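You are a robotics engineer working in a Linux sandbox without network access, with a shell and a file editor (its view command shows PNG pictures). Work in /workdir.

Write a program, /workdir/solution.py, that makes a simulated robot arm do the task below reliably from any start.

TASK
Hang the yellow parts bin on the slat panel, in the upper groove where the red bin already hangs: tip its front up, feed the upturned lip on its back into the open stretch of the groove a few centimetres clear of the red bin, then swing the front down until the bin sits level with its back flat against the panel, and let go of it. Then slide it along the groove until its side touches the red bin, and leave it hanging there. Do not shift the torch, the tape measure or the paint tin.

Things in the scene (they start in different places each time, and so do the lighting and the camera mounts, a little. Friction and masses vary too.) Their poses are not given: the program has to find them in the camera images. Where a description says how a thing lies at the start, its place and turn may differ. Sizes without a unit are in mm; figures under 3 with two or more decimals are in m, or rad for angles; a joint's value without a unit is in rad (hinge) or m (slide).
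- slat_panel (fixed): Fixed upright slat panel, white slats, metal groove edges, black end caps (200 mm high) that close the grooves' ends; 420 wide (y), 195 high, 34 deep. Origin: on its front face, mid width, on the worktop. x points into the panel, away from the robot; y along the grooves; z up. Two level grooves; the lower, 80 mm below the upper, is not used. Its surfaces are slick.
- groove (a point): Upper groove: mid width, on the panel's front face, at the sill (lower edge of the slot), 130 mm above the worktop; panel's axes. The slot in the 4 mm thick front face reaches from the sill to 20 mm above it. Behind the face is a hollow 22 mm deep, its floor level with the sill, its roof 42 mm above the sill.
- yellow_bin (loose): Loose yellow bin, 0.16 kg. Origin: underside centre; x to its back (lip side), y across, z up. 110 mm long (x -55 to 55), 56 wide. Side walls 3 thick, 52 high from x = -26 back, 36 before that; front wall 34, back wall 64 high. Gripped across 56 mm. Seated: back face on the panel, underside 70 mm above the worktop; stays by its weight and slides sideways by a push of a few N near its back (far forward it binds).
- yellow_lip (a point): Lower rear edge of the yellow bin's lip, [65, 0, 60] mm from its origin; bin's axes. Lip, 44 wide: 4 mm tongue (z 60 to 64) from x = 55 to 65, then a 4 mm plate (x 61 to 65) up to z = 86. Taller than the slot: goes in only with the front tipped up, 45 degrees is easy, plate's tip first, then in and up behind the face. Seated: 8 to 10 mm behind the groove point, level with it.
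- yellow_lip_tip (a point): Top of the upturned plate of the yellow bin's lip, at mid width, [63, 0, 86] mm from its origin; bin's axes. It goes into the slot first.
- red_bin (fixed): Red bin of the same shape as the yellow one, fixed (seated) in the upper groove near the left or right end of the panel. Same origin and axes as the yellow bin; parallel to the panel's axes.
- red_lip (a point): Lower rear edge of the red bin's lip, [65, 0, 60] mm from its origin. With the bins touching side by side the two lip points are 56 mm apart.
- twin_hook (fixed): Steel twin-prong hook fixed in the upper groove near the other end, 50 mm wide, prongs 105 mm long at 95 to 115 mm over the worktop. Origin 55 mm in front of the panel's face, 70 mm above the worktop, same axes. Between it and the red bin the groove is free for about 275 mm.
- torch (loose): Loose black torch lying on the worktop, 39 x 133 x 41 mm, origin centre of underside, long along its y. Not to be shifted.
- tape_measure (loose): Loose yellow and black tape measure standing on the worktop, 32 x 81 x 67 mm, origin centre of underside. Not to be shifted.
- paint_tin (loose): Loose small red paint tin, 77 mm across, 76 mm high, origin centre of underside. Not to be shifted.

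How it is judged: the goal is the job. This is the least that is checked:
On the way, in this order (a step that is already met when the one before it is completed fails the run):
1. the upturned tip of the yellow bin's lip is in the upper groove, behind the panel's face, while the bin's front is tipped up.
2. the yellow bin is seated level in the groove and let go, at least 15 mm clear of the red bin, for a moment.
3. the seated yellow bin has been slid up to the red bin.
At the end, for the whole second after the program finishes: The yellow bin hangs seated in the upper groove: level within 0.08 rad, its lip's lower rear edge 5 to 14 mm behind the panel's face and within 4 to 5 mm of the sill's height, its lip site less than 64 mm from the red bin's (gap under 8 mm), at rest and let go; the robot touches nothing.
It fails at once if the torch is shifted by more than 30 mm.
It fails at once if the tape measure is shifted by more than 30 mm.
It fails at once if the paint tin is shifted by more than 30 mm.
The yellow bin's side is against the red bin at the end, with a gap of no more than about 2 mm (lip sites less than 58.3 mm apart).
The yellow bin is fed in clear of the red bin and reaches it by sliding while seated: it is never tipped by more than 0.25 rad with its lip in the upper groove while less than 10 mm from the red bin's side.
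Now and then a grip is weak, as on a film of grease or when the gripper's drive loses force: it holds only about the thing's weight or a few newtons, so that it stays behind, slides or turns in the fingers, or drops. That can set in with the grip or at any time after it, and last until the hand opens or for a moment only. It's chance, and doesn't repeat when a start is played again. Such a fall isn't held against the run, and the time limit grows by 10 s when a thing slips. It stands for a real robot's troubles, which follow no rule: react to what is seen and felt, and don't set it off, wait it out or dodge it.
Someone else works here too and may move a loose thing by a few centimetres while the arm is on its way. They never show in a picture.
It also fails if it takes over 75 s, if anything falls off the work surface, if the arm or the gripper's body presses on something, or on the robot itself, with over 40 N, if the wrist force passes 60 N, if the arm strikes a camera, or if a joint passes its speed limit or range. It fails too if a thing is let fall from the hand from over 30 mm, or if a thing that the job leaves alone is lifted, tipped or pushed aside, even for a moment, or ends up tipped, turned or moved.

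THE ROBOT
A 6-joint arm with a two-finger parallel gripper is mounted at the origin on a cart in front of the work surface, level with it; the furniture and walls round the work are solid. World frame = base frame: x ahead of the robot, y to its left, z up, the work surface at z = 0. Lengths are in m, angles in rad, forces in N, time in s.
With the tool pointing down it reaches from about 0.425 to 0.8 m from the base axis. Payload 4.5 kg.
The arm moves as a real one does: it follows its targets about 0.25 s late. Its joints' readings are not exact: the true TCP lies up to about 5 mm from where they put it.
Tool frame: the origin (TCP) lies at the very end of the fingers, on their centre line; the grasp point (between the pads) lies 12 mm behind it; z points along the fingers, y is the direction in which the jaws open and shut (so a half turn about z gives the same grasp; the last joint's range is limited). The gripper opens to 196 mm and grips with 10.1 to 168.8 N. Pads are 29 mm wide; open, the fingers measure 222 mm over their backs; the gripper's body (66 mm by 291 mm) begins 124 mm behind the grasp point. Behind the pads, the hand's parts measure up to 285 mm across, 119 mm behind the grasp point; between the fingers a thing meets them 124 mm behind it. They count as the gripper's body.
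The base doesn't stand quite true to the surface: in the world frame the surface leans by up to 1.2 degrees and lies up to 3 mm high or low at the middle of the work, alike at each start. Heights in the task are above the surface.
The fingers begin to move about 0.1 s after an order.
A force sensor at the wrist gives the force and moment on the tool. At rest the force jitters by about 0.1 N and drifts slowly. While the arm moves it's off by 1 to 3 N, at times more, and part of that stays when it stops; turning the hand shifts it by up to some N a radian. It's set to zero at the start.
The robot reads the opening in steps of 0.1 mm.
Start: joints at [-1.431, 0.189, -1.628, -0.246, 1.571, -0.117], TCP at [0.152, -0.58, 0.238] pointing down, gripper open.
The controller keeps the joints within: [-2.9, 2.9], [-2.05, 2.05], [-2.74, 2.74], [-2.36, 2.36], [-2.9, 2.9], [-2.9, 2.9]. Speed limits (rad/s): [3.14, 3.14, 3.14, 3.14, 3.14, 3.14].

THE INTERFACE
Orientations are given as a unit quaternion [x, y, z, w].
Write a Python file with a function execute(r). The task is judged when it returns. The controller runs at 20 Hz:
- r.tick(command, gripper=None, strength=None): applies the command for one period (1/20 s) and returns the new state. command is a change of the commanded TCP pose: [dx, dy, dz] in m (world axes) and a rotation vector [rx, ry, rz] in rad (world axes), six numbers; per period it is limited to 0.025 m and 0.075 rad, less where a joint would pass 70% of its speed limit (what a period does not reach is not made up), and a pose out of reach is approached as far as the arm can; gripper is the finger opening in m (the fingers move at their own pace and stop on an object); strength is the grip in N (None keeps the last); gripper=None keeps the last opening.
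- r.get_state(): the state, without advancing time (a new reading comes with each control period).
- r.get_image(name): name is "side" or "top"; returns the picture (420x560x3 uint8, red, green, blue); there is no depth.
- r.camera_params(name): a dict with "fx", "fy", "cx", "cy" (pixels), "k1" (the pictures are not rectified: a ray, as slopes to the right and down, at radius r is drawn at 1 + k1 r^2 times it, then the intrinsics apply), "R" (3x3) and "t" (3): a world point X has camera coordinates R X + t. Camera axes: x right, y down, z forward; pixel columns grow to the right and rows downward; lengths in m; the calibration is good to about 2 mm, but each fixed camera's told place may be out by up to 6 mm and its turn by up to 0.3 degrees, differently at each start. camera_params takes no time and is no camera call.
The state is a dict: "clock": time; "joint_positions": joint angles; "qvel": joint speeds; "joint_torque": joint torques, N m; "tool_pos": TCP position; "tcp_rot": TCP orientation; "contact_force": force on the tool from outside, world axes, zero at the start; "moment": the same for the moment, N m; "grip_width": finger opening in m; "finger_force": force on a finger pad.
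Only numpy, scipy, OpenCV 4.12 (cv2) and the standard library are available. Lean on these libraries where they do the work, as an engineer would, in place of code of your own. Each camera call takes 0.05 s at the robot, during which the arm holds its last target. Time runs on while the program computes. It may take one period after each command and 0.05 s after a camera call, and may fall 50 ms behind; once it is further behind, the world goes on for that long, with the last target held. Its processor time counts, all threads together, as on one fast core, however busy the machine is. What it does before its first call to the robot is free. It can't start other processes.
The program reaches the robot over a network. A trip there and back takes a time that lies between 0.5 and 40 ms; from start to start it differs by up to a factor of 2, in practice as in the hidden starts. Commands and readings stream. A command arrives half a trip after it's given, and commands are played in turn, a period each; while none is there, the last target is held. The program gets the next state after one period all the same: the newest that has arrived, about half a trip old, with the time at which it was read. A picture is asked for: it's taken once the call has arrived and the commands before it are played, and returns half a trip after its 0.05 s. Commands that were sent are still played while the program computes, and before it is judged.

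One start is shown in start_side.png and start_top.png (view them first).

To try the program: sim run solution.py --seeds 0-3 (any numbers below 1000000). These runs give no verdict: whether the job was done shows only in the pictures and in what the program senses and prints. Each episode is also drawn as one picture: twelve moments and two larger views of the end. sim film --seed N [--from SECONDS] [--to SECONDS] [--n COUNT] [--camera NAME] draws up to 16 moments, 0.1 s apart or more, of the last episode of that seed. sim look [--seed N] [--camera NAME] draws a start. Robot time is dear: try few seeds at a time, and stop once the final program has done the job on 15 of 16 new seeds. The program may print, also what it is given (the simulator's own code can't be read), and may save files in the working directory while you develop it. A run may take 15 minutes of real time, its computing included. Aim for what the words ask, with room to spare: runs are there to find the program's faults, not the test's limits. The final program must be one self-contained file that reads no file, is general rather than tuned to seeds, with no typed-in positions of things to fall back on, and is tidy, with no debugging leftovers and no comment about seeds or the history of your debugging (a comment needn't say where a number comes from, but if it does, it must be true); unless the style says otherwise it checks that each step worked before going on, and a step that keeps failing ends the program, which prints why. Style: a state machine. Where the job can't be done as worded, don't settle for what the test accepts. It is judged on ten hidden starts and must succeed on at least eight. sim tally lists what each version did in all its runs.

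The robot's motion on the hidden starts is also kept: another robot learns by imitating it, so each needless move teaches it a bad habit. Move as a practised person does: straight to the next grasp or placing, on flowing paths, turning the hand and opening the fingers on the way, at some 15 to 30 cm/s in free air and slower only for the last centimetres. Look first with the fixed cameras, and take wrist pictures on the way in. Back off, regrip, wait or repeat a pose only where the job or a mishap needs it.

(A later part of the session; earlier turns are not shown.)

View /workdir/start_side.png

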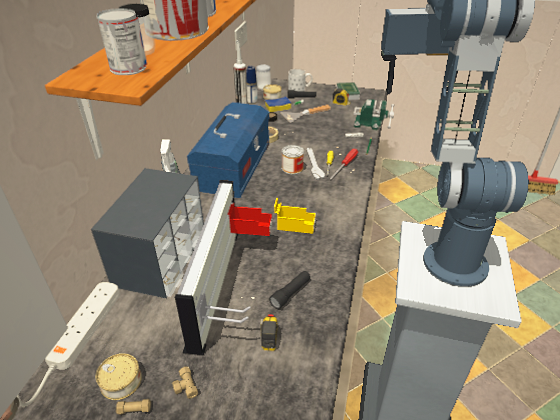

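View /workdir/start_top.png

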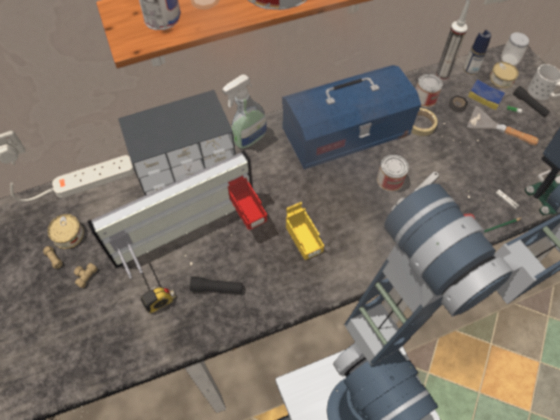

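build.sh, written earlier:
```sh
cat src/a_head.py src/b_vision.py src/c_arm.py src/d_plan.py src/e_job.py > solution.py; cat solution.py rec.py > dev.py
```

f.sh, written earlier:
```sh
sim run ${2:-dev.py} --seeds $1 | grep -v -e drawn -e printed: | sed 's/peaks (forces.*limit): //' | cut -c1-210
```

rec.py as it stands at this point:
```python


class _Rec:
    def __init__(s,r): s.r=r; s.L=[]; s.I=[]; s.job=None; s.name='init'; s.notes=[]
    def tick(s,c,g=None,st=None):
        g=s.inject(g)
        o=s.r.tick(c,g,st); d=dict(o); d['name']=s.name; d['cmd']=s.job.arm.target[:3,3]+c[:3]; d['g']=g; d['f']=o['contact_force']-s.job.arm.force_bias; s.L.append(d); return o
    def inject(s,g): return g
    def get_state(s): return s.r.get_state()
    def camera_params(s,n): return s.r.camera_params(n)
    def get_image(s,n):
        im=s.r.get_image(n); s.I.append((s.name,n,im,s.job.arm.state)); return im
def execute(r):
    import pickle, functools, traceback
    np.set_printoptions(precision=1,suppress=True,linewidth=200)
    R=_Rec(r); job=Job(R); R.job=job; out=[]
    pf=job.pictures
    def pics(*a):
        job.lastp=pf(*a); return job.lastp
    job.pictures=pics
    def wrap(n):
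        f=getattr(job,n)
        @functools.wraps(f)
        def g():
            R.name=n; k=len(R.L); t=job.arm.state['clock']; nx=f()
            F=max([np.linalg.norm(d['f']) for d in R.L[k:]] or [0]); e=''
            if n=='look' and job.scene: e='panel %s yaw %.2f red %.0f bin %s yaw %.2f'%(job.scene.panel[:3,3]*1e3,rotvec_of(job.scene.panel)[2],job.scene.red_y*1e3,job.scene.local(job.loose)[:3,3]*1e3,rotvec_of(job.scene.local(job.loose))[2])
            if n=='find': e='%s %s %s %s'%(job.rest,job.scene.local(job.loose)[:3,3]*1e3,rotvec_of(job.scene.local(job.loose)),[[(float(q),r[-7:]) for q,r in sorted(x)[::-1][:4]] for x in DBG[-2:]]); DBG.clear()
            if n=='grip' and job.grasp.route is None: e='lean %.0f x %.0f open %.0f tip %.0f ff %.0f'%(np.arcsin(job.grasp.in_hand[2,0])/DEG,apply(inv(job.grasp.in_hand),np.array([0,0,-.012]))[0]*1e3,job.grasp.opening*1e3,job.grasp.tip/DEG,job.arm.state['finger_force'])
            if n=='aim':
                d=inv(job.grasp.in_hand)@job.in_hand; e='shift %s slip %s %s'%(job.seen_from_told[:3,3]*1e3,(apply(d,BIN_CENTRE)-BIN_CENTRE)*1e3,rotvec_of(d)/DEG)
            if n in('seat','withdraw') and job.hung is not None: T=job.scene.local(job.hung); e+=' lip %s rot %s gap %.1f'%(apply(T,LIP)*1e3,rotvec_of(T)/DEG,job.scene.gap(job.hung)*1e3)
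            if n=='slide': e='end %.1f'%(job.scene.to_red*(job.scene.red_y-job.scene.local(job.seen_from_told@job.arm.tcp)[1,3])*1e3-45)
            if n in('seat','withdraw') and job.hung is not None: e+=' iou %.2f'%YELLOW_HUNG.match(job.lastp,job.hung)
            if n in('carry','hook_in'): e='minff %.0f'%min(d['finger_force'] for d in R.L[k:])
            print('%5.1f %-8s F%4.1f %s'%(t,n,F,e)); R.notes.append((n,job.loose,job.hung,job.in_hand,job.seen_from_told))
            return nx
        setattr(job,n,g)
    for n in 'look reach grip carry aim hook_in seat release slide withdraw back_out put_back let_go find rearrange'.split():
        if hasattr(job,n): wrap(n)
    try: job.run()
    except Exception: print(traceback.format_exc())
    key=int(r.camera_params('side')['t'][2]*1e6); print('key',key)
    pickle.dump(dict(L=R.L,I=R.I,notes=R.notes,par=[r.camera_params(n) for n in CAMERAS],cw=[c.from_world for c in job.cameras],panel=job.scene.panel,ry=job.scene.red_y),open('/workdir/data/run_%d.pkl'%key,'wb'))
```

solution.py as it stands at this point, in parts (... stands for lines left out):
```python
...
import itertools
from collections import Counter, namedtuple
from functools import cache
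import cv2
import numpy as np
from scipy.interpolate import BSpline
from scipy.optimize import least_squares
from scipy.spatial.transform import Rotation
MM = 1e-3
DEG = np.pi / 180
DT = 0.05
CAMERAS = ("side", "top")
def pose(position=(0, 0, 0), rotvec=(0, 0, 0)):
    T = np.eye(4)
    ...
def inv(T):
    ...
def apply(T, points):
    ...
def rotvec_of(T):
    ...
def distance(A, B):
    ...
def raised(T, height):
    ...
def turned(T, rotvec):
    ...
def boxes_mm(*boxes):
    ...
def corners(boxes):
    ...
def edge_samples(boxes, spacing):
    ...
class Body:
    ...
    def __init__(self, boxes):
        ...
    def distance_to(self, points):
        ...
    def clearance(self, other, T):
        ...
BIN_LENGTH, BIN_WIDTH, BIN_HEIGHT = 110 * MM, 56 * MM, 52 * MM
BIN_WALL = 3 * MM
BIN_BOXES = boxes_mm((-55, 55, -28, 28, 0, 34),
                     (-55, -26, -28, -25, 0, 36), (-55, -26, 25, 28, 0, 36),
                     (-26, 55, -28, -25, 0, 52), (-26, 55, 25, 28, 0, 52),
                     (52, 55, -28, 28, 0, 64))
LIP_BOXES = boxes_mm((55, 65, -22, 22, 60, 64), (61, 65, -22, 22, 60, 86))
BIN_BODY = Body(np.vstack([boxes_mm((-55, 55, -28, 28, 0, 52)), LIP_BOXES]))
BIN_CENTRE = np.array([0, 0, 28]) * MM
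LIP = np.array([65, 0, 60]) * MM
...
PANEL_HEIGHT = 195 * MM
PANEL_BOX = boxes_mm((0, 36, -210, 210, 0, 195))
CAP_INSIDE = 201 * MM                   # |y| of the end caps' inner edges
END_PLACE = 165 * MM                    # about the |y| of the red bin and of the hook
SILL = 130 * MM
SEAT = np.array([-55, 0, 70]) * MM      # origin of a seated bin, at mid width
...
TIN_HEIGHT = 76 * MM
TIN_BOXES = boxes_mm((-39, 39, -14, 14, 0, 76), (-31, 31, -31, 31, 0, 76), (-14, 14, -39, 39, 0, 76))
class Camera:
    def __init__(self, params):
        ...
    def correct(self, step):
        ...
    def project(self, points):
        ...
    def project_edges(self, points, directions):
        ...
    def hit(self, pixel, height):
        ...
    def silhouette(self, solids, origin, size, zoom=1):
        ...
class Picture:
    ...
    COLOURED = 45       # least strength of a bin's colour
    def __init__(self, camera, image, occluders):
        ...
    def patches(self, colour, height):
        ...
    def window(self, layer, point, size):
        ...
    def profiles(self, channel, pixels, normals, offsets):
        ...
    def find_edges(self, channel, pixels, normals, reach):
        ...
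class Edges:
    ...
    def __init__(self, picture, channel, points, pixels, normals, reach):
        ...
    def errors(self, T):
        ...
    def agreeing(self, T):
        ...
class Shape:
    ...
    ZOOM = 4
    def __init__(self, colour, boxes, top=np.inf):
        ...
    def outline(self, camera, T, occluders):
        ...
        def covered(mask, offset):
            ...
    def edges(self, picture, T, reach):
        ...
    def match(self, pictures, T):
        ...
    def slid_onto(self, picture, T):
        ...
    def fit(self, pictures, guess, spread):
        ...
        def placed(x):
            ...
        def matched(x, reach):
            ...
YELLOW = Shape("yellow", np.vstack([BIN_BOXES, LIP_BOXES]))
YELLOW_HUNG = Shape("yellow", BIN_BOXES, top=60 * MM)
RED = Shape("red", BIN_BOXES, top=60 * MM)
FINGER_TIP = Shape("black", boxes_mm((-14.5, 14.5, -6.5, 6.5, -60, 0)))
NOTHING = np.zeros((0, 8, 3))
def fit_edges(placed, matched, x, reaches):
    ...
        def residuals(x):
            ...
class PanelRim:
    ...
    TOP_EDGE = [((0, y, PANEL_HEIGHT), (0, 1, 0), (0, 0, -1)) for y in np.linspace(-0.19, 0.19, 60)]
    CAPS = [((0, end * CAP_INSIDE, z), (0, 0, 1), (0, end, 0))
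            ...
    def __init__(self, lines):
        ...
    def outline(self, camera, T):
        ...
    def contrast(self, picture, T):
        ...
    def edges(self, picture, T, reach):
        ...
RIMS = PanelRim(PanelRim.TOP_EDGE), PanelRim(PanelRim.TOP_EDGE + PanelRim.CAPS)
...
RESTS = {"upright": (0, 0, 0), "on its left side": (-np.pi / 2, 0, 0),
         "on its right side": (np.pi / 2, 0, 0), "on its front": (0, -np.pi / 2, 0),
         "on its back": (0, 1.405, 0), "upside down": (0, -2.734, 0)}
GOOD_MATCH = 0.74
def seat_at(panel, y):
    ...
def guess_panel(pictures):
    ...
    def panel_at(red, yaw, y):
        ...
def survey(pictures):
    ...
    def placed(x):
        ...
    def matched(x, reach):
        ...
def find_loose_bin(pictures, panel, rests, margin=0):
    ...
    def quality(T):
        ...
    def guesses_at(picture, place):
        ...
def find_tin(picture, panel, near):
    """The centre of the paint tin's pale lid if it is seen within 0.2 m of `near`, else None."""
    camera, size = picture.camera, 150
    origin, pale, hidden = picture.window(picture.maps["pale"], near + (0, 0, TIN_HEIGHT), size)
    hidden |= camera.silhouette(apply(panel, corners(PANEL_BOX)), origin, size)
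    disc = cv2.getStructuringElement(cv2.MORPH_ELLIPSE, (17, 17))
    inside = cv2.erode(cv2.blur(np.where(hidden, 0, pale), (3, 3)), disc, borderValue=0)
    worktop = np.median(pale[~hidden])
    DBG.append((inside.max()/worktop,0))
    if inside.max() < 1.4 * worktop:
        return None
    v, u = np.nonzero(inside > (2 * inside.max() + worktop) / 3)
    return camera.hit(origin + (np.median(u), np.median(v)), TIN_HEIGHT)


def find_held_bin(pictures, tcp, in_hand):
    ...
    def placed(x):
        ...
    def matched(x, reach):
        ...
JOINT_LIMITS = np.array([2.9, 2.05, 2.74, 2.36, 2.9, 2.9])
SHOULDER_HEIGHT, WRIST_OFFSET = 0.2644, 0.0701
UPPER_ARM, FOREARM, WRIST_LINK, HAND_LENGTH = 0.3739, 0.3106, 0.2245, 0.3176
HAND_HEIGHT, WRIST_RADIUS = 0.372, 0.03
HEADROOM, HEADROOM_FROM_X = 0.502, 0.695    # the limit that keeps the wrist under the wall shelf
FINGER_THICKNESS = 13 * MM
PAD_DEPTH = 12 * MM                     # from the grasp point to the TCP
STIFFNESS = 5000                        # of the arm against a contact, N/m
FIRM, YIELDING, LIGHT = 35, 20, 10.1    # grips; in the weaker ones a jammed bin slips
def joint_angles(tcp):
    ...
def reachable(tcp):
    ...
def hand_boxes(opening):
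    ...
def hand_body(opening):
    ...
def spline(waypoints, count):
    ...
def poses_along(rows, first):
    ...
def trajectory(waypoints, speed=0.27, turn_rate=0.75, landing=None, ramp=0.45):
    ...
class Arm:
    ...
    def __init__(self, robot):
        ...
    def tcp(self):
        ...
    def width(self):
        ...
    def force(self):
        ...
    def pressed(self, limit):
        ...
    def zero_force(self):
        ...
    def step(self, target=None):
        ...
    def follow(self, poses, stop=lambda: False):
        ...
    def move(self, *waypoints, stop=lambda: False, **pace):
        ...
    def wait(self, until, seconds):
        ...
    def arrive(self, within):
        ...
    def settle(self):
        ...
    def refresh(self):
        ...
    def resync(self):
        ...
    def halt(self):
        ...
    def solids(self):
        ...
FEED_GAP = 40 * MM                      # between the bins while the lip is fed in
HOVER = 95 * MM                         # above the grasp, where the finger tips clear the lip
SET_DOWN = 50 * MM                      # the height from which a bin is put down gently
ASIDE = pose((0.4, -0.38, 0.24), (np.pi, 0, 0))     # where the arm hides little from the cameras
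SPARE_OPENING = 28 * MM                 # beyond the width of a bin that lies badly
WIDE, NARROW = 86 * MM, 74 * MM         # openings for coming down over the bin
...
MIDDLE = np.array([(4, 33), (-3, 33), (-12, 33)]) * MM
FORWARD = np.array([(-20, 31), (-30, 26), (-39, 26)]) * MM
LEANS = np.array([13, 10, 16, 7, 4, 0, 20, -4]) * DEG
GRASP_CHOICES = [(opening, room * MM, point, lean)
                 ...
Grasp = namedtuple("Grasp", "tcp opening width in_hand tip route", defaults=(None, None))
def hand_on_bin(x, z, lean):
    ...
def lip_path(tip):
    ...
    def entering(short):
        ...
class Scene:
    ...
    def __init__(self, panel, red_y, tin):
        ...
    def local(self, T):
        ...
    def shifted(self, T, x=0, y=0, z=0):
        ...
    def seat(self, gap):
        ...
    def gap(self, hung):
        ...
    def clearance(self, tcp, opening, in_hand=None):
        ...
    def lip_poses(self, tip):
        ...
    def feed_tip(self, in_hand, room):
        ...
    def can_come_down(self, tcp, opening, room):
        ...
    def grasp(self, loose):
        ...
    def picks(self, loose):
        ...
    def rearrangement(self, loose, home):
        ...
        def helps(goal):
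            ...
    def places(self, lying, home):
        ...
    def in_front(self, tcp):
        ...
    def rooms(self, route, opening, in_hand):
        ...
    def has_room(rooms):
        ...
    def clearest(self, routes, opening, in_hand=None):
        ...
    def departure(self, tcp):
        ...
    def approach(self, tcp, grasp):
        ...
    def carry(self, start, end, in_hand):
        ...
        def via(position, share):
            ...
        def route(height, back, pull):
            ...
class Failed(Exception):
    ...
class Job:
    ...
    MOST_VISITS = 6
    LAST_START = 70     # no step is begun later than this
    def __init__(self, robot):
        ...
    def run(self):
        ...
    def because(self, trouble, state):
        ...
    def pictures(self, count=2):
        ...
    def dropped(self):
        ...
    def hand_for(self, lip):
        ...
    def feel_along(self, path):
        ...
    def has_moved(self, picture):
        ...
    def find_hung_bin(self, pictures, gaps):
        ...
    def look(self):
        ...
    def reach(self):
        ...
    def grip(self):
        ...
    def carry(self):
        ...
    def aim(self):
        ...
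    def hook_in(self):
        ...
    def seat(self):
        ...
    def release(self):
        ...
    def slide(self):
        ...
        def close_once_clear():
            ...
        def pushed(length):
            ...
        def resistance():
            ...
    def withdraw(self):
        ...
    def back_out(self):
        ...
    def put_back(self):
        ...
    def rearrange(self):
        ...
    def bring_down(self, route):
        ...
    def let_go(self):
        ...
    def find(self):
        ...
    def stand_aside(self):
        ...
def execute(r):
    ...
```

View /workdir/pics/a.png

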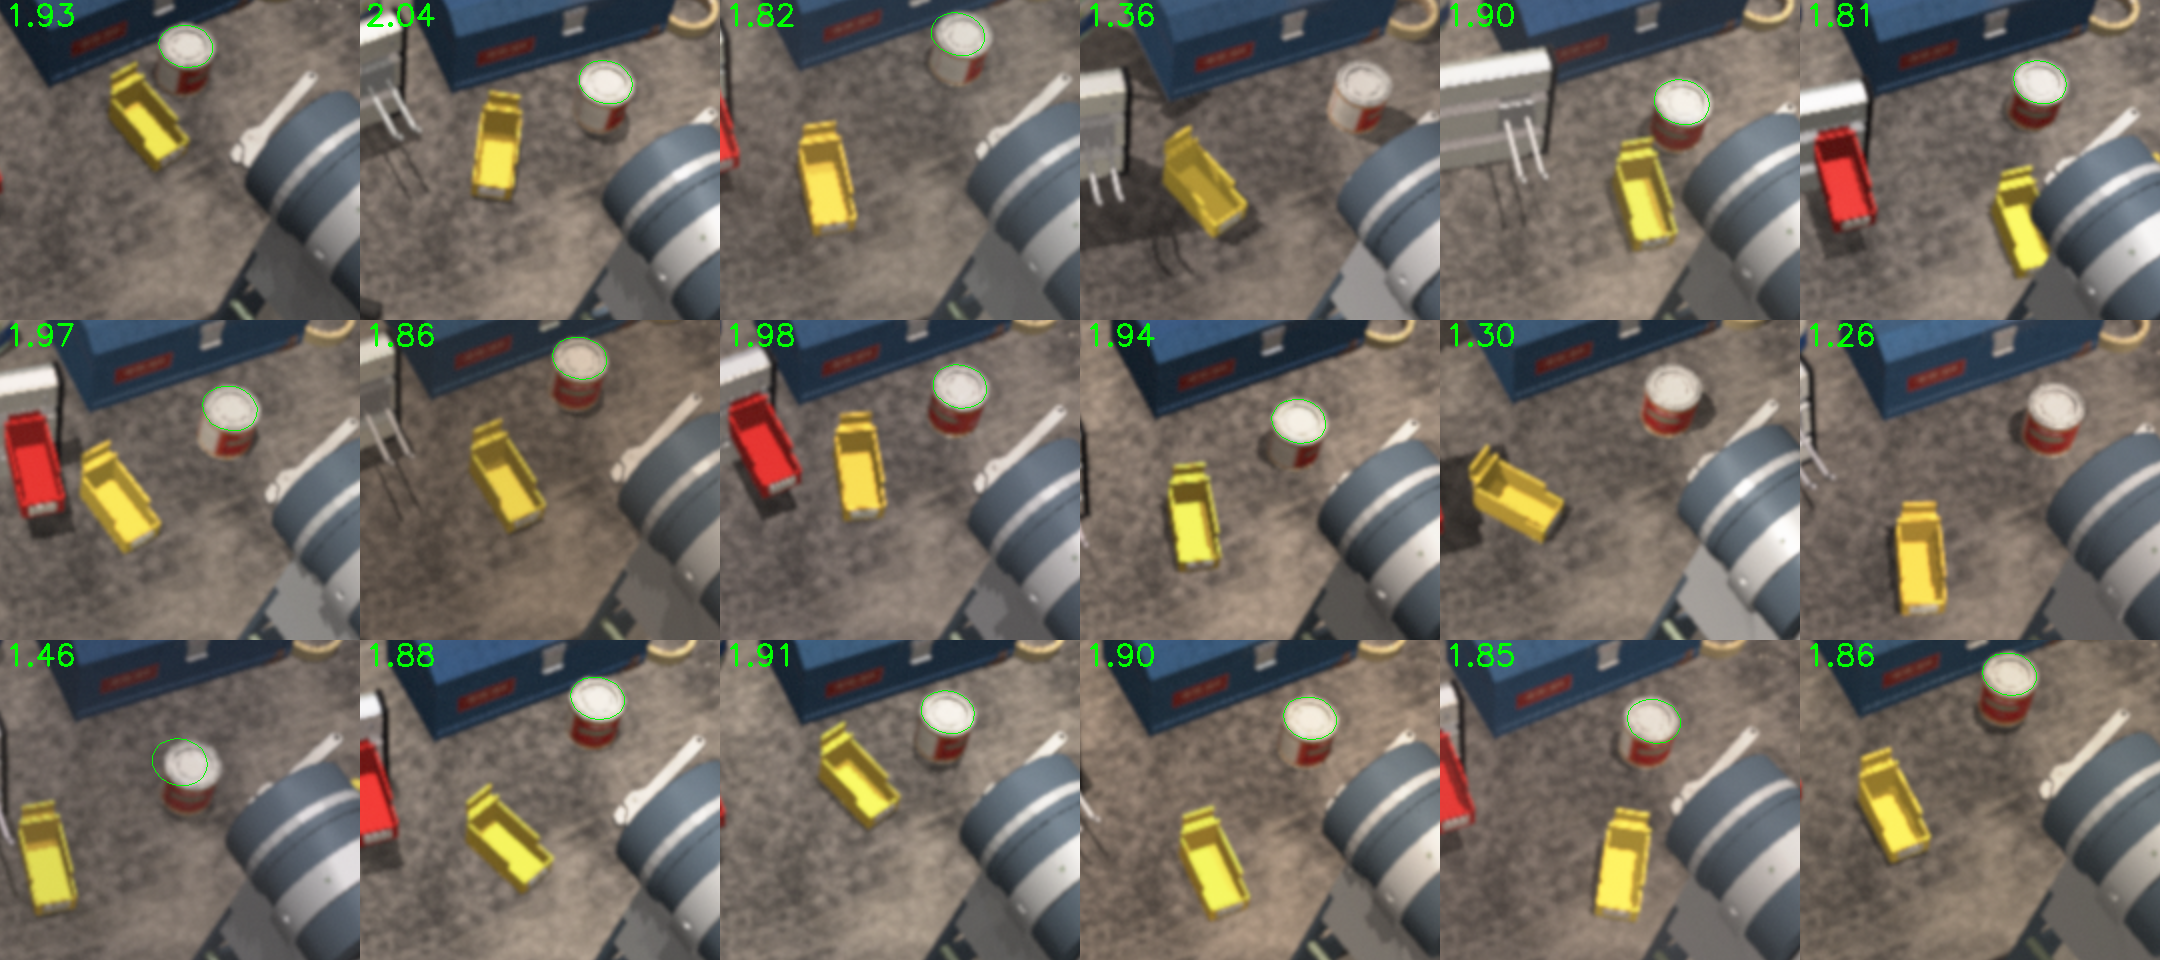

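```bash
cd /workdir; sed -i '/DBG/d' src/b_vision.py; sed -i 's/inside.max() < 1.4 \* worktop/inside.max() < 1.55 * worktop/' src/b_vision.py
python3 - <<'E'
s=open('rec.py').read()
s=s.replace("'%s %s %s %s'%(job.rest","'%s %s %s'%(job.rest").replace(",[[(float(q),r[-7:]) for q,r in sorted(x)[::-1][:4]] for x in DBG[-2:]]); DBG.clear()",")")
open('rec.py','w').write(s)
E
sh build.sh; sed -n '/^# -* planning/,$p' solution.py; sh f.sh 20-27 | grep -v -e ' look ' -e ' release ' -e key -e ' reach  ' -e Done
```

```text
# ---------------------------------------------------------------- planning

FEED_GAP = 40 * MM                      # between the bins while the lip is fed in
HOVER = 95 * MM                         # above the grasp, where the finger tips clear the lip
SET_DOWN = 50 * MM                      # the height from which a bin is put down gently
ASIDE = pose((0.4, -0.38, 0.24), (np.pi, 0, 0))     # where the arm hides little from the cameras
SPARE_OPENING = 28 * MM                 # beyond the width of a bin that lies badly
WIDE, NARROW = 86 * MM, 74 * MM         # openings for coming down over the bin

# (opening, room wanted, grasp point on the bin, lean), best first. A grasp near the middle holds
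# best; one further forward keeps the fingers off the red bin and the hook.
MIDDLE = np.array([(4, 33), (-3, 33), (-12, 33)]) * MM
FORWARD = np.array([(-20, 31), (-30, 26), (-39, 26)]) * MM
LEANS = np.array([13, 10, 16, 7, 4, 0, 20, -4]) * DEG
GRASP_CHOICES = [(opening, room * MM, point, lean)
                 for opening, room, points in ((WIDE, 10, MIDDLE), (WIDE, 10, FORWARD),
                                               (NARROW, 8, MIDDLE), (NARROW, 8, FORWARD),
                                               (NARROW, 2, MIDDLE), (NARROW, 2, FORWARD))
                 for point in points for lean in LEANS]

# `tip` is how far the bin will be tipped for feeding. A grasp that only serves to put the bin down
# better has, in its stead, the `route` that ends just above the place for that.
Grasp = namedtuple("Grasp", "tcp opening width in_hand tip route", defaults=(None, None))


def hand_on_bin(x, z, lean):
    """The TCP in the bin's frame: jaws across the bin, the hand leaning over its front."""
    return pose((x, 0, z), (0, -lean, 0)) @ pose(rotvec=(np.pi, 0, 0)) @ pose((0, 0, PAD_DEPTH))


def lip_path(tip):
    """(x, z above the sill, tip angle) of the lip, along the middle of the room that it has."""
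    def entering(short):
        return 1 * MM - short * np.sin(tip), 5.5 * MM - short * np.cos(tip), tip

    x, z, _ = entering(23 * MM)
    return [(x - 20 * MM, z, tip), (x, z, tip), entering(12 * MM), entering(0),
            (3.5 * MM, 5 * MM, min(tip, 40 * DEG)), (6 * MM, 5 * MM, 30 * DEG),
            (7 * MM, 5 * MM, 17 * DEG), (7.5 * MM, 3.5 * MM, 5 * DEG), (8.5 * MM, 0.5 * MM, 0)]


class Scene:
    """The things that stay where they are, and the plans that keep clear of them."""

    def __init__(self, panel, red_y, tin):
        self.panel, self.red_y = panel, red_y
        self.to_red = np.sign(red_y)
        self.feed_y = red_y - self.to_red * (BIN_WIDTH + FEED_GAP)
        self.red_solids = apply(seat_at(panel, red_y), RED.solids)
        red, hook = red_y / MM, -self.to_red * END_PLACE / MM
        boxes = [PANEL_BOX, boxes_mm((-110, 0, red - 28, red + 28, 70, 122),
                                     (-4, 0, red - 28, red + 28, 122, 134),
                                     (-107, 0, hook - 22, hook + 22, 94, 118))]
        if tin is not None:
            boxes.append(TIN_BOXES + (apply(inv(panel), tin) * (1, 1, 0))[:, None])
        self.obstacles = Body(np.vstack(boxes))

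    def local(self, T):
        return inv(self.panel) @ T

    def shifted(self, T, x=0, y=0, z=0):
        """T shifted along the panel's axes."""
        return pose(self.panel[:3, :3] @ (x, y, z)) @ T

    def seat(self, gap):
        """The pose of a bin seated at this gap from the red one."""
        return seat_at(self.panel, self.red_y - self.to_red * (BIN_WIDTH + gap))

    def gap(self, hung):
        """The gap between a hanging bin and the red one."""
        return abs(apply(self.local(hung), LIP)[1] - self.red_y) - BIN_WIDTH

    def clearance(self, tcp, opening, in_hand=None):
        T = self.local(tcp)
        room = self.obstacles.clearance(hand_body(opening), T)
        return room if in_hand is None else min(room, self.obstacles.clearance(BIN_BODY, T @ in_hand))

    def lip_poses(self, tip):
        return [self.panel @ pose((x, self.feed_y, SILL + z), (0, angle, 0))
                for x, z, angle in lip_path(tip)]

    def feed_tip(self, in_hand, room):
        """How far to tip a bin held like this, or None if it cannot be fed in."""
        for tip in np.array([45, 42, 39]) * DEG:
            hands = [lip @ pose(-LIP) @ inv(in_hand) for lip in self.lip_poses(tip)]
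            if all(map(reachable, hands)) and all(self.clearance(T, BIN_WIDTH) > room
                                                  for T in hands[3:6]):
                return tip
        return None

    def can_come_down(self, tcp, opening, room):
        descent = [raised(tcp, height) for height in np.linspace(0, HOVER, 4)]
        return all(map(reachable, descent)) and all(self.clearance(T, opening) > room
                                                    for T in descent)

    def grasp(self, loose):
        """The preferred grasp of an upright bin that suits both the pick and the feed."""
        for opening, room, (x, z), lean in GRASP_CHOICES:
            in_hand = inv(hand_on_bin(x, z, lean))
            if self.can_come_down(loose @ inv(in_hand), opening, room):
                tip = self.feed_tip(in_hand, 11 * MM)
                if tip is not None:
                    return Grasp(loose @ inv(in_hand), opening, BIN_WIDTH, in_hand, tip)
        return None

    def picks(self, loose):
        """Grasps within reach for a bin that lies anyhow, as (TCP, width, turn for setting it down).

        Those come first that let it be rolled so far that it settles upright when let go.
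        """
        lying = self.local(loose)
        along, across, up = lying[:3, :3].T
        on_side = abs(across[2]) > 0.7
        middle = apply(lying, np.array([0, 0, 20 if on_side else 26]) * MM) + (0, 0, 6 * MM)
        ways = []                       # (jaw axis, width, grasp point, lean, roll)
        if up[2] < 0.9:
            hinge = np.cross(up, (0, 0, 1)) / np.hypot(*up[:2])
            ways += [(hinge, BIN_LENGTH if on_side else BIN_WIDTH, middle, lean, 66)
                     for lean in (25, 12, 0, 35)]
        jaws, width, point = ((up, BIN_HEIGHT, middle + 6 * MM * up) if on_side
                              else (across, BIN_WIDTH, middle))
        ways += [(jaws, width, point + x * MM * along, lean, 0)
                 for x in (5, -15, 27) for lean in (0, 12, -12)]
        for (jaws, width, point, lean, roll), half_turn in itertools.product(ways, (0, np.pi)):
            yaw = np.arctan2(jaws[1], jaws[0]) % np.pi - np.pi / 2 + half_turn
            hand = turned(pose(point, (0, 0, yaw)) @ pose(rotvec=(np.pi, 0, 0)), -lean * DEG * jaws)
            tcp = self.panel @ hand @ pose((0, 0, PAD_DEPTH))
            if self.in_front(tcp) and self.can_come_down(tcp, width + SPARE_OPENING, 6 * MM):
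                yield tcp, width, roll * DEG * jaws

    def rearrangement(self, loose, home):
        """A grasp and a route that leave a badly lying bin better placed, near `home`."""
        def helps(goal):
            if goal[2, 2] > 0.9:
                return self.grasp(goal) is not None
            return any(roll.any() for _, _, roll in itertools.islice(self.picks(goal), 1))

        by_roll = itertools.groupby(self.picks(loose), key=lambda pick: pick[2].any())
        for tcp, width, roll in itertools.chain(*(list(picks)[:3] for _, picks in by_roll)):
            in_hand, opening = inv(tcp) @ loose, width + SPARE_OPENING
            for goal in self.places(turned(self.local(loose), roll), home):
                end = goal @ inv(in_hand)
                if not (self.in_front(end) and self.can_come_down(end, opening, 12 * MM)
                        and (roll.any() or helps(goal))):
                    continue
                for lift in (0.13, 0.2):
                    route = [tcp, raised(tcp, 0.05), raised(tcp, lift), raised(end, lift),
                             raised(end, SET_DOWN)]
                    if self.has_room(self.rooms(route, width, in_hand)):
                        return Grasp(tcp, opening, width, in_hand, route=route)
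        return None

    def places(self, lying, home):
        """Poses on the worktop near `home` for a bin tilted as in `lying`, its back to the panel."""
        x, y, _ = self.local(home)[:3, 3]
        if abs(lying[2, 1]) > 0.3:
            heading = np.arctan2(lying[1, 0], lying[0, 0])
        else:
            heading = np.arctan2(-lying[0, 1], lying[1, 1])
        for dx, dy, yaw in itertools.product((0, -0.04, -0.08, 0.04, -0.11), (0, -0.04, 0.04),
                                             (-0.2, 0.15, -0.55)):
            T = turned(lying, (0, 0, yaw - heading))
            centre = apply(T, BIN_CENTRE)
            lowest = apply(T, YELLOW.solids)[..., 2].min()
            yield self.panel @ pose((x + dx - centre[0], y + dy - centre[1], -lowest)) @ T

    def in_front(self, tcp):
        """Whether the whole hand is short of the panel's line, behind which other things stand."""
        return apply(self.local(tcp), hand_body(BIN_WIDTH).points)[:, 0].max() < 10 * MM

    def rooms(self, route, opening, in_hand):
        """The clearances along a route, negative where it is out of reach."""
        return [self.clearance(T, opening, in_hand) if reachable(T) else -1
                for T in poses_along(spline(route, 28), route[0])]

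    @staticmethod
    def has_room(rooms):
        return min(rooms) > max(min(15 * MM, rooms[0] - MM, rooms[-1] - MM), -0.5)

    def clearest(self, routes, opening, in_hand=None):
        """The first route that is in reach and has room to spare, or else the one with most."""
        rated = []
        for route in routes:
            rooms = self.rooms(route, opening, in_hand)
            if self.has_room(rooms):
                return route
            rated.append((min(rooms), route))
        return max(rated, key=lambda r: r[0])[1]

    def departure(self, tcp):
        """Waypoints that take the empty hand up and away from where it is."""
        if tcp[0, 2] < -0.1:            # tipped over the panel: back out from under the shelf
            return [tcp, self.shifted(tcp, x=-0.07)]
        return [tcp, raised(tcp, 0.125 - tcp[2, 3])] if tcp[2, 3] < 0.11 else [tcp]

    def approach(self, tcp, grasp):
        """A route that arches over to the bin and comes straight down on it."""
        descent = [raised(grasp.tcp, HOVER - 0.03), grasp.tcp]
        routes = [[*self.departure(tcp), self.shifted(grasp.tcp, x=-back, z=HOVER + extra), *descent]
                  for extra, back in ((0.05, 0), (0.1, 0), (0.1, 0.05), (0.14, 0.08))]
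        *aside, above = tcp[:3, 3] - grasp.tcp[:3, 3]
        if np.hypot(*aside) < 0.1 and above > HOVER - 0.035:
            routes.insert(0, [tcp, raised(grasp.tcp, np.clip(above, HOVER - 0.02, HOVER + 0.03)),
                              raised(grasp.tcp, 0.045), grasp.tcp])
        return self.clearest(routes, grasp.opening)

    def carry(self, start, end, in_hand):
        """A route over the red bin or the hook, ending low, as the wrist goes under the shelf."""
        first, last = self.local(start), self.local(end)
        turn = rotvec_of(last @ inv(first))

        def via(position, share):
            return self.panel @ pose(position - first[:3, 3]) @ turned(first, turn * share)

        def route(height, back, pull):
            x = min(first[0, 3], -0.12) - back
            return [start, self.shifted(start, x=-pull, z=0.06),
                    via((x, first[1, 3], height), 0.3),
                    via((-0.145 - back, last[1, 3], height), 0.65),
                    via((-0.15, last[1, 3], last[2, 3]), 0.9), end]

        options = itertools.product((0, 0.06), (0, 0.03, 0.06), (0.16, 0.18, 0.2, 0.22))
        return self.clearest((route(height, back, pull) for pull, back, height in options),
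                             BIN_WIDTH, in_hand)


# ---------------------------------------------------------------- the job

class Failed(Exception):
    """The job cannot go on."""


class Job:
    """The state machine. Each state does one step, checks it and returns the next state."""

    MOST_VISITS = 6
    LAST_START = 70     # no step is begun later than this

    def __init__(self, robot):
        self.robot = robot
        self.arm = Arm(robot)
        self.cameras = [Camera(robot.camera_params(name)) for name in CAMERAS]
        self.scene = None
        self.loose = None               # the yellow bin's pose on the worktop
        self.rest = "upright"           # how it lies there
        self.home = None                # where it stood at first, a place known to be free
        self.hung = None                # its pose in the groove
        self.grasp = None
        self.in_hand = None             # its pose in the tool frame
        self.tip = None                 # how far it is tipped for feeding
        self.way_out = []               # the poses that take its lip out of the groove again
        self.seen_from_told = np.eye(4)     # from the arm's idea of the TCP to the cameras'
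        self.trouble = "no reason"

    def run(self):
        state, visits = self.look, Counter()
        try:
            while state is not None:
                visits[state.__name__] += 1
                if visits[state.__name__] > self.MOST_VISITS:
                    raise Failed(f"'{state.__name__}' keeps failing, last because {self.trouble}")
                if self.arm.state["clock"] > self.LAST_START:
                    raise Failed(f"out of time, last trouble: {self.trouble}")
                state = state()
        except Failed as reason:
            print(f"Stopped: {reason}.")

    def because(self, trouble, state):
        self.trouble = trouble
        print(f"{self.arm.state['clock']:.1f} s: {trouble}; next: {state.__name__}")
        return state

    def pictures(self, count=2):
        images = [self.robot.get_image(name) for name in CAMERAS[:count]]
        self.arm.refresh()
        occluders = apply(self.seen_from_told, self.arm.solids())
        if self.scene is not None:
            occluders = np.vstack([occluders, self.scene.red_solids])
        return [Picture(camera, image, occluders) for camera, image in zip(self.cameras, images)]

    def dropped(self):
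        return self.arm.width < self.grasp.width - 8 * MM

    def hand_for(self, lip):
        """The TCP pose to command for a pose of the held bin's lip."""
        return inv(self.seen_from_told) @ lip @ pose(-LIP) @ inv(self.in_hand)

    def feel_along(self, path):
        """Follow the path, giving way to contact. Returns the poses played before a jam or drop."""
        arm, axes = self.arm, self.scene.panel[:3, :3]
        give, played, held_up = np.zeros(3), [], 0
        while len(played) < len(path):
            target = pose(axes @ give) @ path[len(played)]
            arm.step(target)
            force = arm.force @ axes
            give += 0.14 * (force - np.clip(force, -2.5, 2.5)) / STIFFNESS * (1, 0, 1)
            if arm.pressed(14):
< truncated lines 298-339 >
...iled(f"the bin lies {self.rest} where no grasp has both room and reach")
        path = trajectory(self.scene.approach(arm.target, self.grasp), landing=0.035)
        looks = [d for d in (0.17, 0.1) if d < distance(arm.tcp, self.grasp.tcp) - 0.02]
        arm.zero_force()
        for target in path:
            if arm.width > BIN_WIDTH or arm.tcp[2, 3] > 0.09:
                arm.opening = self.grasp.opening
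            arm.step(target)
            if looks and distance(arm.tcp, self.grasp.tcp) < looks[0]:
                looks.pop(0)
                arm.zero_force()
                side, = self.pictures(1)
                if self.has_moved(side):
                    found = find_loose_bin([side], self.scene.panel, [self.rest])
                    if found is None:
                        return self.because("the bin is no longer where it was", self.find)
                    self.loose = found[1]
                    return self.because("the bin has been moved", self.reach)
            if arm.pressed(20 if looks else 8):
                arm.follow([raised(arm.tcp, 0.03)] * 4)
                return self.because("the hand met something on the way down", self.find)
        arm.arrive(4 * MM)
        return self.grip

    def grip(self):
        arm = self.arm
        arm.opening, arm.strength = 0, FIRM
        arm.wait(lambda: arm.state["finger_force"] > 0.6 * FIRM or self.dropped(), 0.8)
        arm.wait(lambda: arm.width < self.grasp.width + 1 * MM, 0.3)
        if abs(arm.width - self.grasp.width) > 3 * MM:
            return self.because("the fingers did not close across the bin", self.let_go)
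        self.in_hand, self.tip = self.grasp.in_hand, self.grasp.tip
        self.seen_from_told = np.eye(4)
        return self.carry if self.grasp.route is None else self.rearrange

    def carry(self):
        """Bring the bin in front of the groove, tipping its front up on the way."""
        arm = self.arm
        arm.zero_force()
        route = self.scene.carry(arm.target, self.hand_for(self.scene.lip_poses(self.tip)[0]),
                                 self.in_hand)
        if arm.follow(trajectory(route), lambda: self.dropped() or arm.pressed(15)):
            return self.aim
        if self.dropped():
            return self.because("the bin slipped out of the fingers", self.find)
        arm.halt()
        return self.because("the bin met something on the way", self.put_back)

    def aim(self):
        """Measure the held bin next to the groove."""
        arm = self.arm
        arm.strength = FIRM
        arm.settle()
        if self.dropped():
            return self.because("the bin slipped out of the fingers", self.find)
        found = find_held_bin(self.pictures(), arm.tcp, self.in_hand)
        if found is None:
            return self.because("the bin is not seen where it should be held", self.put_back)
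        self.seen_from_told, self.in_hand = found
        self.tip = self.scene.feed_tip(self.in_hand, 3 * MM)
        if self.tip is None:
            return self.because("the bin has shifted too far in the fingers", self.put_back)
        return self.hook_in

    def hook_in(self):
        """Feed the lip into the groove and swing the front down."""
        arm = self.arm
        arm.resync()
        arm.zero_force()
        arm.strength = YIELDING
        lips = self.scene.lip_poses(self.tip)
        lips[0] = self.seen_from_told @ arm.target @ self.in_hand @ pose(LIP)
        lips.insert(1, self.scene.shifted(lips[1], x=-8 * MM))
        path = [self.hand_for(lip) for lip in trajectory(lips, speed=0.028, turn_rate=0.42)]
        path += path[-1:] * 4
        played = self.feel_along(path)
        self.way_out = played[::-1]
        if self.dropped():
            return self.because("the bin slipped out of the fingers", self.find)
        if len(played) < len(path):
            arm.halt()
            return self.because("the lip jammed", self.seat)
        return self.seat

    def seat(self):
        """See that the bin is level at the groove, and lower it until the sill carries it."""
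        arm = self.arm
        self.hung = self.find_hung_bin(self.pictures(), [FEED_GAP])
        if self.hung is None:
            return self.because("the bin is not level at the groove", self.back_out)
        start, unloaded = arm.target, arm.force[2]
        if arm.follow((raised(start, -depth) for depth in np.arange(0.5, 10, 0.45) * MM),
                      lambda: arm.force[2] > unloaded + 2.5):
            return self.because("no sill is felt under the lip", self.back_out)
        arm.step(arm.tcp)
        return self.release

    def release(self):
        arm = self.arm
        arm.opening = BIN_WIDTH + 18 * MM
        if not arm.wait(lambda: arm.width > BIN_WIDTH + 12 * MM, 0.8):
            return self.because("the fingers do not open", self.release)
        return self.slide

    def slide(self):
        """Close the fingers above the bin, dip them in near its back and push its side wall."""
        arm, scene = self.arm, self.scene
        gap = scene.gap(self.hung)
        pusher = inv(self.seen_from_told) @ scene.seat(gap) @ hand_on_bin(27 * MM, 44 * MM, 12 * DEG)
        over = scene.shifted(pusher, z=36 * MM)

        def close_once_clear():
            if scene.local(arm.tcp)[2, 3] > scene.local(over)[2, 3] - 11 * MM:
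                arm.opening = 2 * MM
            return False

        arm.move(scene.shifted(over, x=-15 * MM), over, speed=0.15, stop=close_once_clear)
        arm.wait(lambda: close_once_clear() or arm.width < 45 * MM, 1.5)
        arm.zero_force()

        slack = BIN_WIDTH / 2 - BIN_WALL - FINGER_THICKNESS - 1 * MM
        travel = slack + gap

        def pushed(length):
            return scene.shifted(pusher, y=scene.to_red * length)

        def resistance():
            return -scene.to_red * arm.force @ scene.panel[:3, 1]

        arm.move(pusher, pushed(slack), pushed(travel - 3 * MM), speed=0.08, landing=0.008,
                 ramp=0.3, stop=lambda: arm.pressed(9))
        if not arm.pressed(9):
            arm.zero_force()
            creep = (pushed(travel + extra) for extra in np.arange(-3, 7, 0.35) * MM)
            arm.follow(creep, lambda: resistance() > 3)
        return self.withdraw

    def withdraw(self):
        """Lift the fingers out and see whether the bin hangs against the red one."""
        arm, scene = self.arm, self.scene
        eased = scene.shifted(arm.tcp, y=-scene.to_red * 7 * MM)
        arm.step(arm.tcp)
        arm.move(eased, raised(eased, 0.04), scene.shifted(eased, x=-0.03, z=0.09), speed=0.2)
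        arm.settle()
        self.hung = self.find_hung_bin(self.pictures(), np.arange(0, FEED_GAP, 0.008))
        if self.hung is None:
            return self.because("the bin is not seen beside the red one", self.find)
        if scene.gap(self.hung) > 2.5 * MM:
            return self.because("the bin stopped short of the red one", self.slide)
        print(f"Done: the bin hangs in the groove, seen {scene.gap(self.hung) / MM:.1f} mm "
              "from the red one.")
        return None

    # States that deal with mishaps.

    def back_out(self):
        """Take the lip out of the groove the way it went in."""
        self.arm.strength = LIGHT
        played = self.feel_along(self.way_out)
        if self.dropped():
            return self.because("the bin slipped out of the fingers", self.find)
        if len(played) < len(self.way_out):
            self.arm.halt()
            self.way_out = self.way_out[len(played):]
            return self.because("the lip jammed on the way out", self.seat)
        return self.aim

    def put_back(self):
        """Bring the bin back over the place where it was picked up."""
        route = self.scene.carry(raised(self.grasp.tcp, SET_DOWN), self.arm.target,
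                                 self.grasp.in_hand)
        return self.bring_down(route[::-1])

    def rearrange(self):
        """Move a badly lying bin to where it can be picked up properly."""
        return self.bring_down(self.grasp.route)

    def bring_down(self, route):
        """Follow a route and lower the bin; held lightly, it finds its own rest on the worktop."""
        arm = self.arm
        arm.zero_force()
        if not arm.follow(trajectory(route, landing=0.04), lambda: self.dropped() or arm.pressed(20)):
            if self.dropped():
                return self.because("the bin slipped out of the fingers", self.find)
            arm.halt()
            raise Failed("the bin met something on its way back to the worktop")
        arm.zero_force()
        arm.strength = LIGHT
        if not arm.move(raised(route[-1], -SET_DOWN), speed=0.04, ramp=0.1,
                        stop=lambda: arm.pressed(8)):
            arm.halt()
        arm.arrive(2 * MM)
        return self.let_go

    def let_go(self):
        arm = self.arm
        arm.opening, arm.strength = max(self.grasp.opening, arm.width + 10 * MM), FIRM
        arm.wait(lambda: arm.width > arm.opening - 4 * MM, 0.8)
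        arm.move(raised(arm.target, HOVER))
        return self.find

    def find(self):
        """Find the bin again, moving the arm out of the cameras' way if need be."""
        for margin in (0.06, 0):
            self.arm.settle()
            pictures = self.pictures()
            self.arm.resync()
            self.hung = self.find_hung_bin(pictures, np.arange(0, 0.15, 0.01))
            if self.hung is not None:
                return self.slide
            found = find_loose_bin(pictures, self.scene.panel, RESTS, margin)
            if found is not None:
                self.rest, self.loose = found
                return self.reach
            if margin:
                self.stand_aside()
        raise Failed("the bin is seen neither on the worktop nor in the groove")

    def stand_aside(self):
        route = self.scene.departure(self.arm.target)
        high = ASIDE.copy()
        high[:2, 3] = route[-1][:2, 3]
        self.arm.move(*route[1:], high, ASIDE)


def execute(r):
    Job(r).run()
seed 20: ran (29.82 s, 1.76 s of it while the program computed)
  {'wrist_N': 21.86, 'joint_speed': 0.48}; upsets: ['yellow_bin was moved 26 mm at 3.0 s']
    3.8 s: the bin has been moved; next: reach
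      5.5 grip     F 3.6 lean 13 x 4 open 86 tip 45 ff 33
      5.8 carry    F12.6 minff 35
      8.7 aim      F 2.0 shift [ 7.4 -9.2 -2.8] slip [ 23.   -0.  -12.1] [ -0.  -16.6  -0.1]
      9.4 hook_in  F 2.1 minff 20
    13.7 s: the bin is not level at the groove; next: back_out
     13.5 seat     F 0.0 
     13.7 back_out F 2.5 
    18.4 s: the bin is not seen where it should be held; next: put_back
     17.7 aim      F 0.9 shift [ 7.4 -9.2 -2.8] slip [ 23.   -0.  -12.1] [ -0.  -16.6  -0.1]
     18.4 put_back F13.6 
     23.3 let_go   F 3.0 
     24.4 find     F 3.0 on its back [-144.  -213.8   54.3] [-0.3  1.4  0.4]
     27.3 grip     F 1.7 
    Stopped: the bin met something on its way back to the worktop.
seed 21: ran (20.65 s, 0.26 s of it while the program computed)
  {'wrist_N': 14.74, 'joint_speed': 0.55}
      4.8 grip     F 3.9 lean 13 x 4 open 86 tip 45 ff 35
      5.1 carry    F 7.3 minff 35
      7.9 aim      F 4.2 shift [3.7 0.1 0.4] slip [-7.3  0.   1.9] [ 0.1  0.  -0.1]
      8.8 hook_in  F 2.1 minff 20
     12.8 seat     F 5.2  lip [ 10.1  73.7 131. ] rot [ 0.   0.2 -0. ] gap 40.9 iou 0.82
     13.9 slide    F 6.3 end 0.8
     17.7 withdraw F14.3  lip [  9.8 115.2 129.6] rot [-0.  -0.1 -0. ] gap -0.6 iou 0.85
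seed 22: ran (20.39 s, 0.35 s of it while the program computed)
  {'wrist_N': 11.07, 'joint_speed': 0.5}
      4.5 grip     F 5.7 lean 13 x 4 open 86 tip 45 ff 34
      4.8 carry    F 6.1 minff 16
      7.8 aim      F 3.6 shift [ 1.2 -4.5  2. ] slip [-5.2  0.  -4.1] [-0.  -0.7 -0.1]
      8.6 hook_in  F 2.0 minff 20
     12.9 seat     F 4.4  lip [  9.7  71.1 131.2] rot [ 0.   0.1 -0.1] gap 39.8 iou 0.84
     13.6 slide    F 6.1 end -0.3
     17.5 withdraw F 9.2  lip [  9.9 111.7 129.9] rot [ 0.  -0.2 -0. ] gap -0.7 iou 0.88
seed 23: ran (20.16 s, 0.28 s of it while the program computed)
  {'wrist_N': 12.22, 'joint_speed': 0.5}; upsets: ['yellow_bin was moved 27 mm at 2.7 s']
    3.4 s: the bin has been moved; next: reach
      5.3 grip     F 5.4 lean 13 x 4 open 86 tip 45 ff 34
      5.6 carry    F 6.7 minff 35
      8.1 aim      F 5.3 shift [ 2.4 -4.2  2.1] slip [-2.2 -0.  -2.6] [ 0.2 -0.9 -0.3]
      8.9 hook_in  F 2.9 minff 20
     12.9 seat     F 7.3  lip [  8.9 -67.1 132. ] rot [ 0.   0.1 -0.1] gap 40.1 iou 0.85
     13.6 slide    F 4.3 end 1.6
     17.2 withdraw F 5.9  lip [   8.7 -105.9  130.4] rot [ 0.  -0.2 -0.2] gap 1.3 iou 0.88
seed 24: ran (20.04 s, 0.33 s of it while the program computed)
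  {'wrist_N': 16.63, 'joint_speed': 0.53}; upsets: ['yellow_bin was moved 35 mm at 2.6 s']
    3.2 s: the bin has been moved; next: reach
      4.9 grip     F 1.6 lean 13 x 4 open 86 tip 45 ff 35
      5.3 carry    F 5.8 minff 35
      7.8 aim      F 3.3 shift [3.4 0.  1. ] slip [-5.1  0.  -1.1] [0.  0.6 0.1]
      8.6 hook_in  F 2.3 minff 20
     12.7 seat     F 5.3  lip [ 10.2 -71.  129.9] rot [-0.  -0.1 -0. ] gap 35.8 iou 0.87
     13.5 slide    F 5.0 end 1.9
     17.1 withdraw F 7.0  lip [   9.5 -106.8  129.6] rot [-0.1 -0.2 -0. ] gap 0.1 iou 0.89
seed 25: ran (20.02 s, 0.23 s of it while the program computed)
  {'wrist_N': 10.44, 'joint_speed': 0.52}
      4.7 grip     F 6.5 lean 13 x 4 open 86 tip 45 ff 33
      5.0 carry    F 5.8 minff 35
      7.6 aim      F 6.2 shift [ 0.7 -0.4  0.2] slip [-1.5 -0.  -2.1] [ 0.  -0.2 -0.1]
      8.4 hook_in  F 1.7 minff 20
     12.4 seat     F 4.3  lip [  9.2 -71.2 131.9] rot [ 0.1  0.1 -0.1] gap 39.8 iou 0.83
     13.3 slide    F 3.6 end 0.5
     17.1 withdraw F 6.0  lip [   9.  -110.2  129.9] rot [-0.  -0.2 -0.1] gap 0.8 iou 0.89
seed 26: ran (18.4 s, 2.88 s of it while the program computed)
  {'wrist_N': 18.63, 'joint_speed': 0.58}
      5.0 grip     F 3.0 lean 13 x -12 open 86 tip 45 ff 34
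      5.3 carry    F10.9 minff 35
    8.9 s: the bin is not seen where it should be held; next: put_back
      8.1 aim      F 2.7 shift [0. 0. 0.] slip [ 0. -0. -0.] [-0.  0. -0.]
      8.9 put_back F22.3 
     13.2 let_go   F 3.0 
     14.3 find     F 4.1 on its back [-174.6 -185.8   54.6] [ 0.1  1.4 -0. ]
    Stopped: the bin lies on its back where no grasp has both room and reach.
seed 27: ran (20.04 s, 0.34 s of it while the program computed)
  {'wrist_N': 8.83, 'joint_speed': 0.57}; upsets: ['yellow_bin was moved 32 mm at 2.5 s']
    3.3 s: the bin has been moved; next: reach
      5.1 grip     F 2.5 lean 10 x 4 open 86 tip 45 ff 35
      5.5 carry    F 5.7 minff 35
      7.8 aim      F 4.2 shift [ 2.7 -0.9  1. ] slip [-2.6  0.  -1. ] [ 0.1 -0.1 -0.1]
      8.6 hook_in  F 1.7 minff 20
     12.6 seat     F 5.9  lip [  8.9 -66.3 131.6] rot [ 0.1  0.  -0.1] gap 38.9 iou 0.87
     13.4 slide    F 4.0 end 1.9
     17.0 withdraw F 6.3  lip [   8.8 -103.9  130.1] rot [-0.  -0.2 -0.1] gap 1.3 iou 0.90
8 run
```

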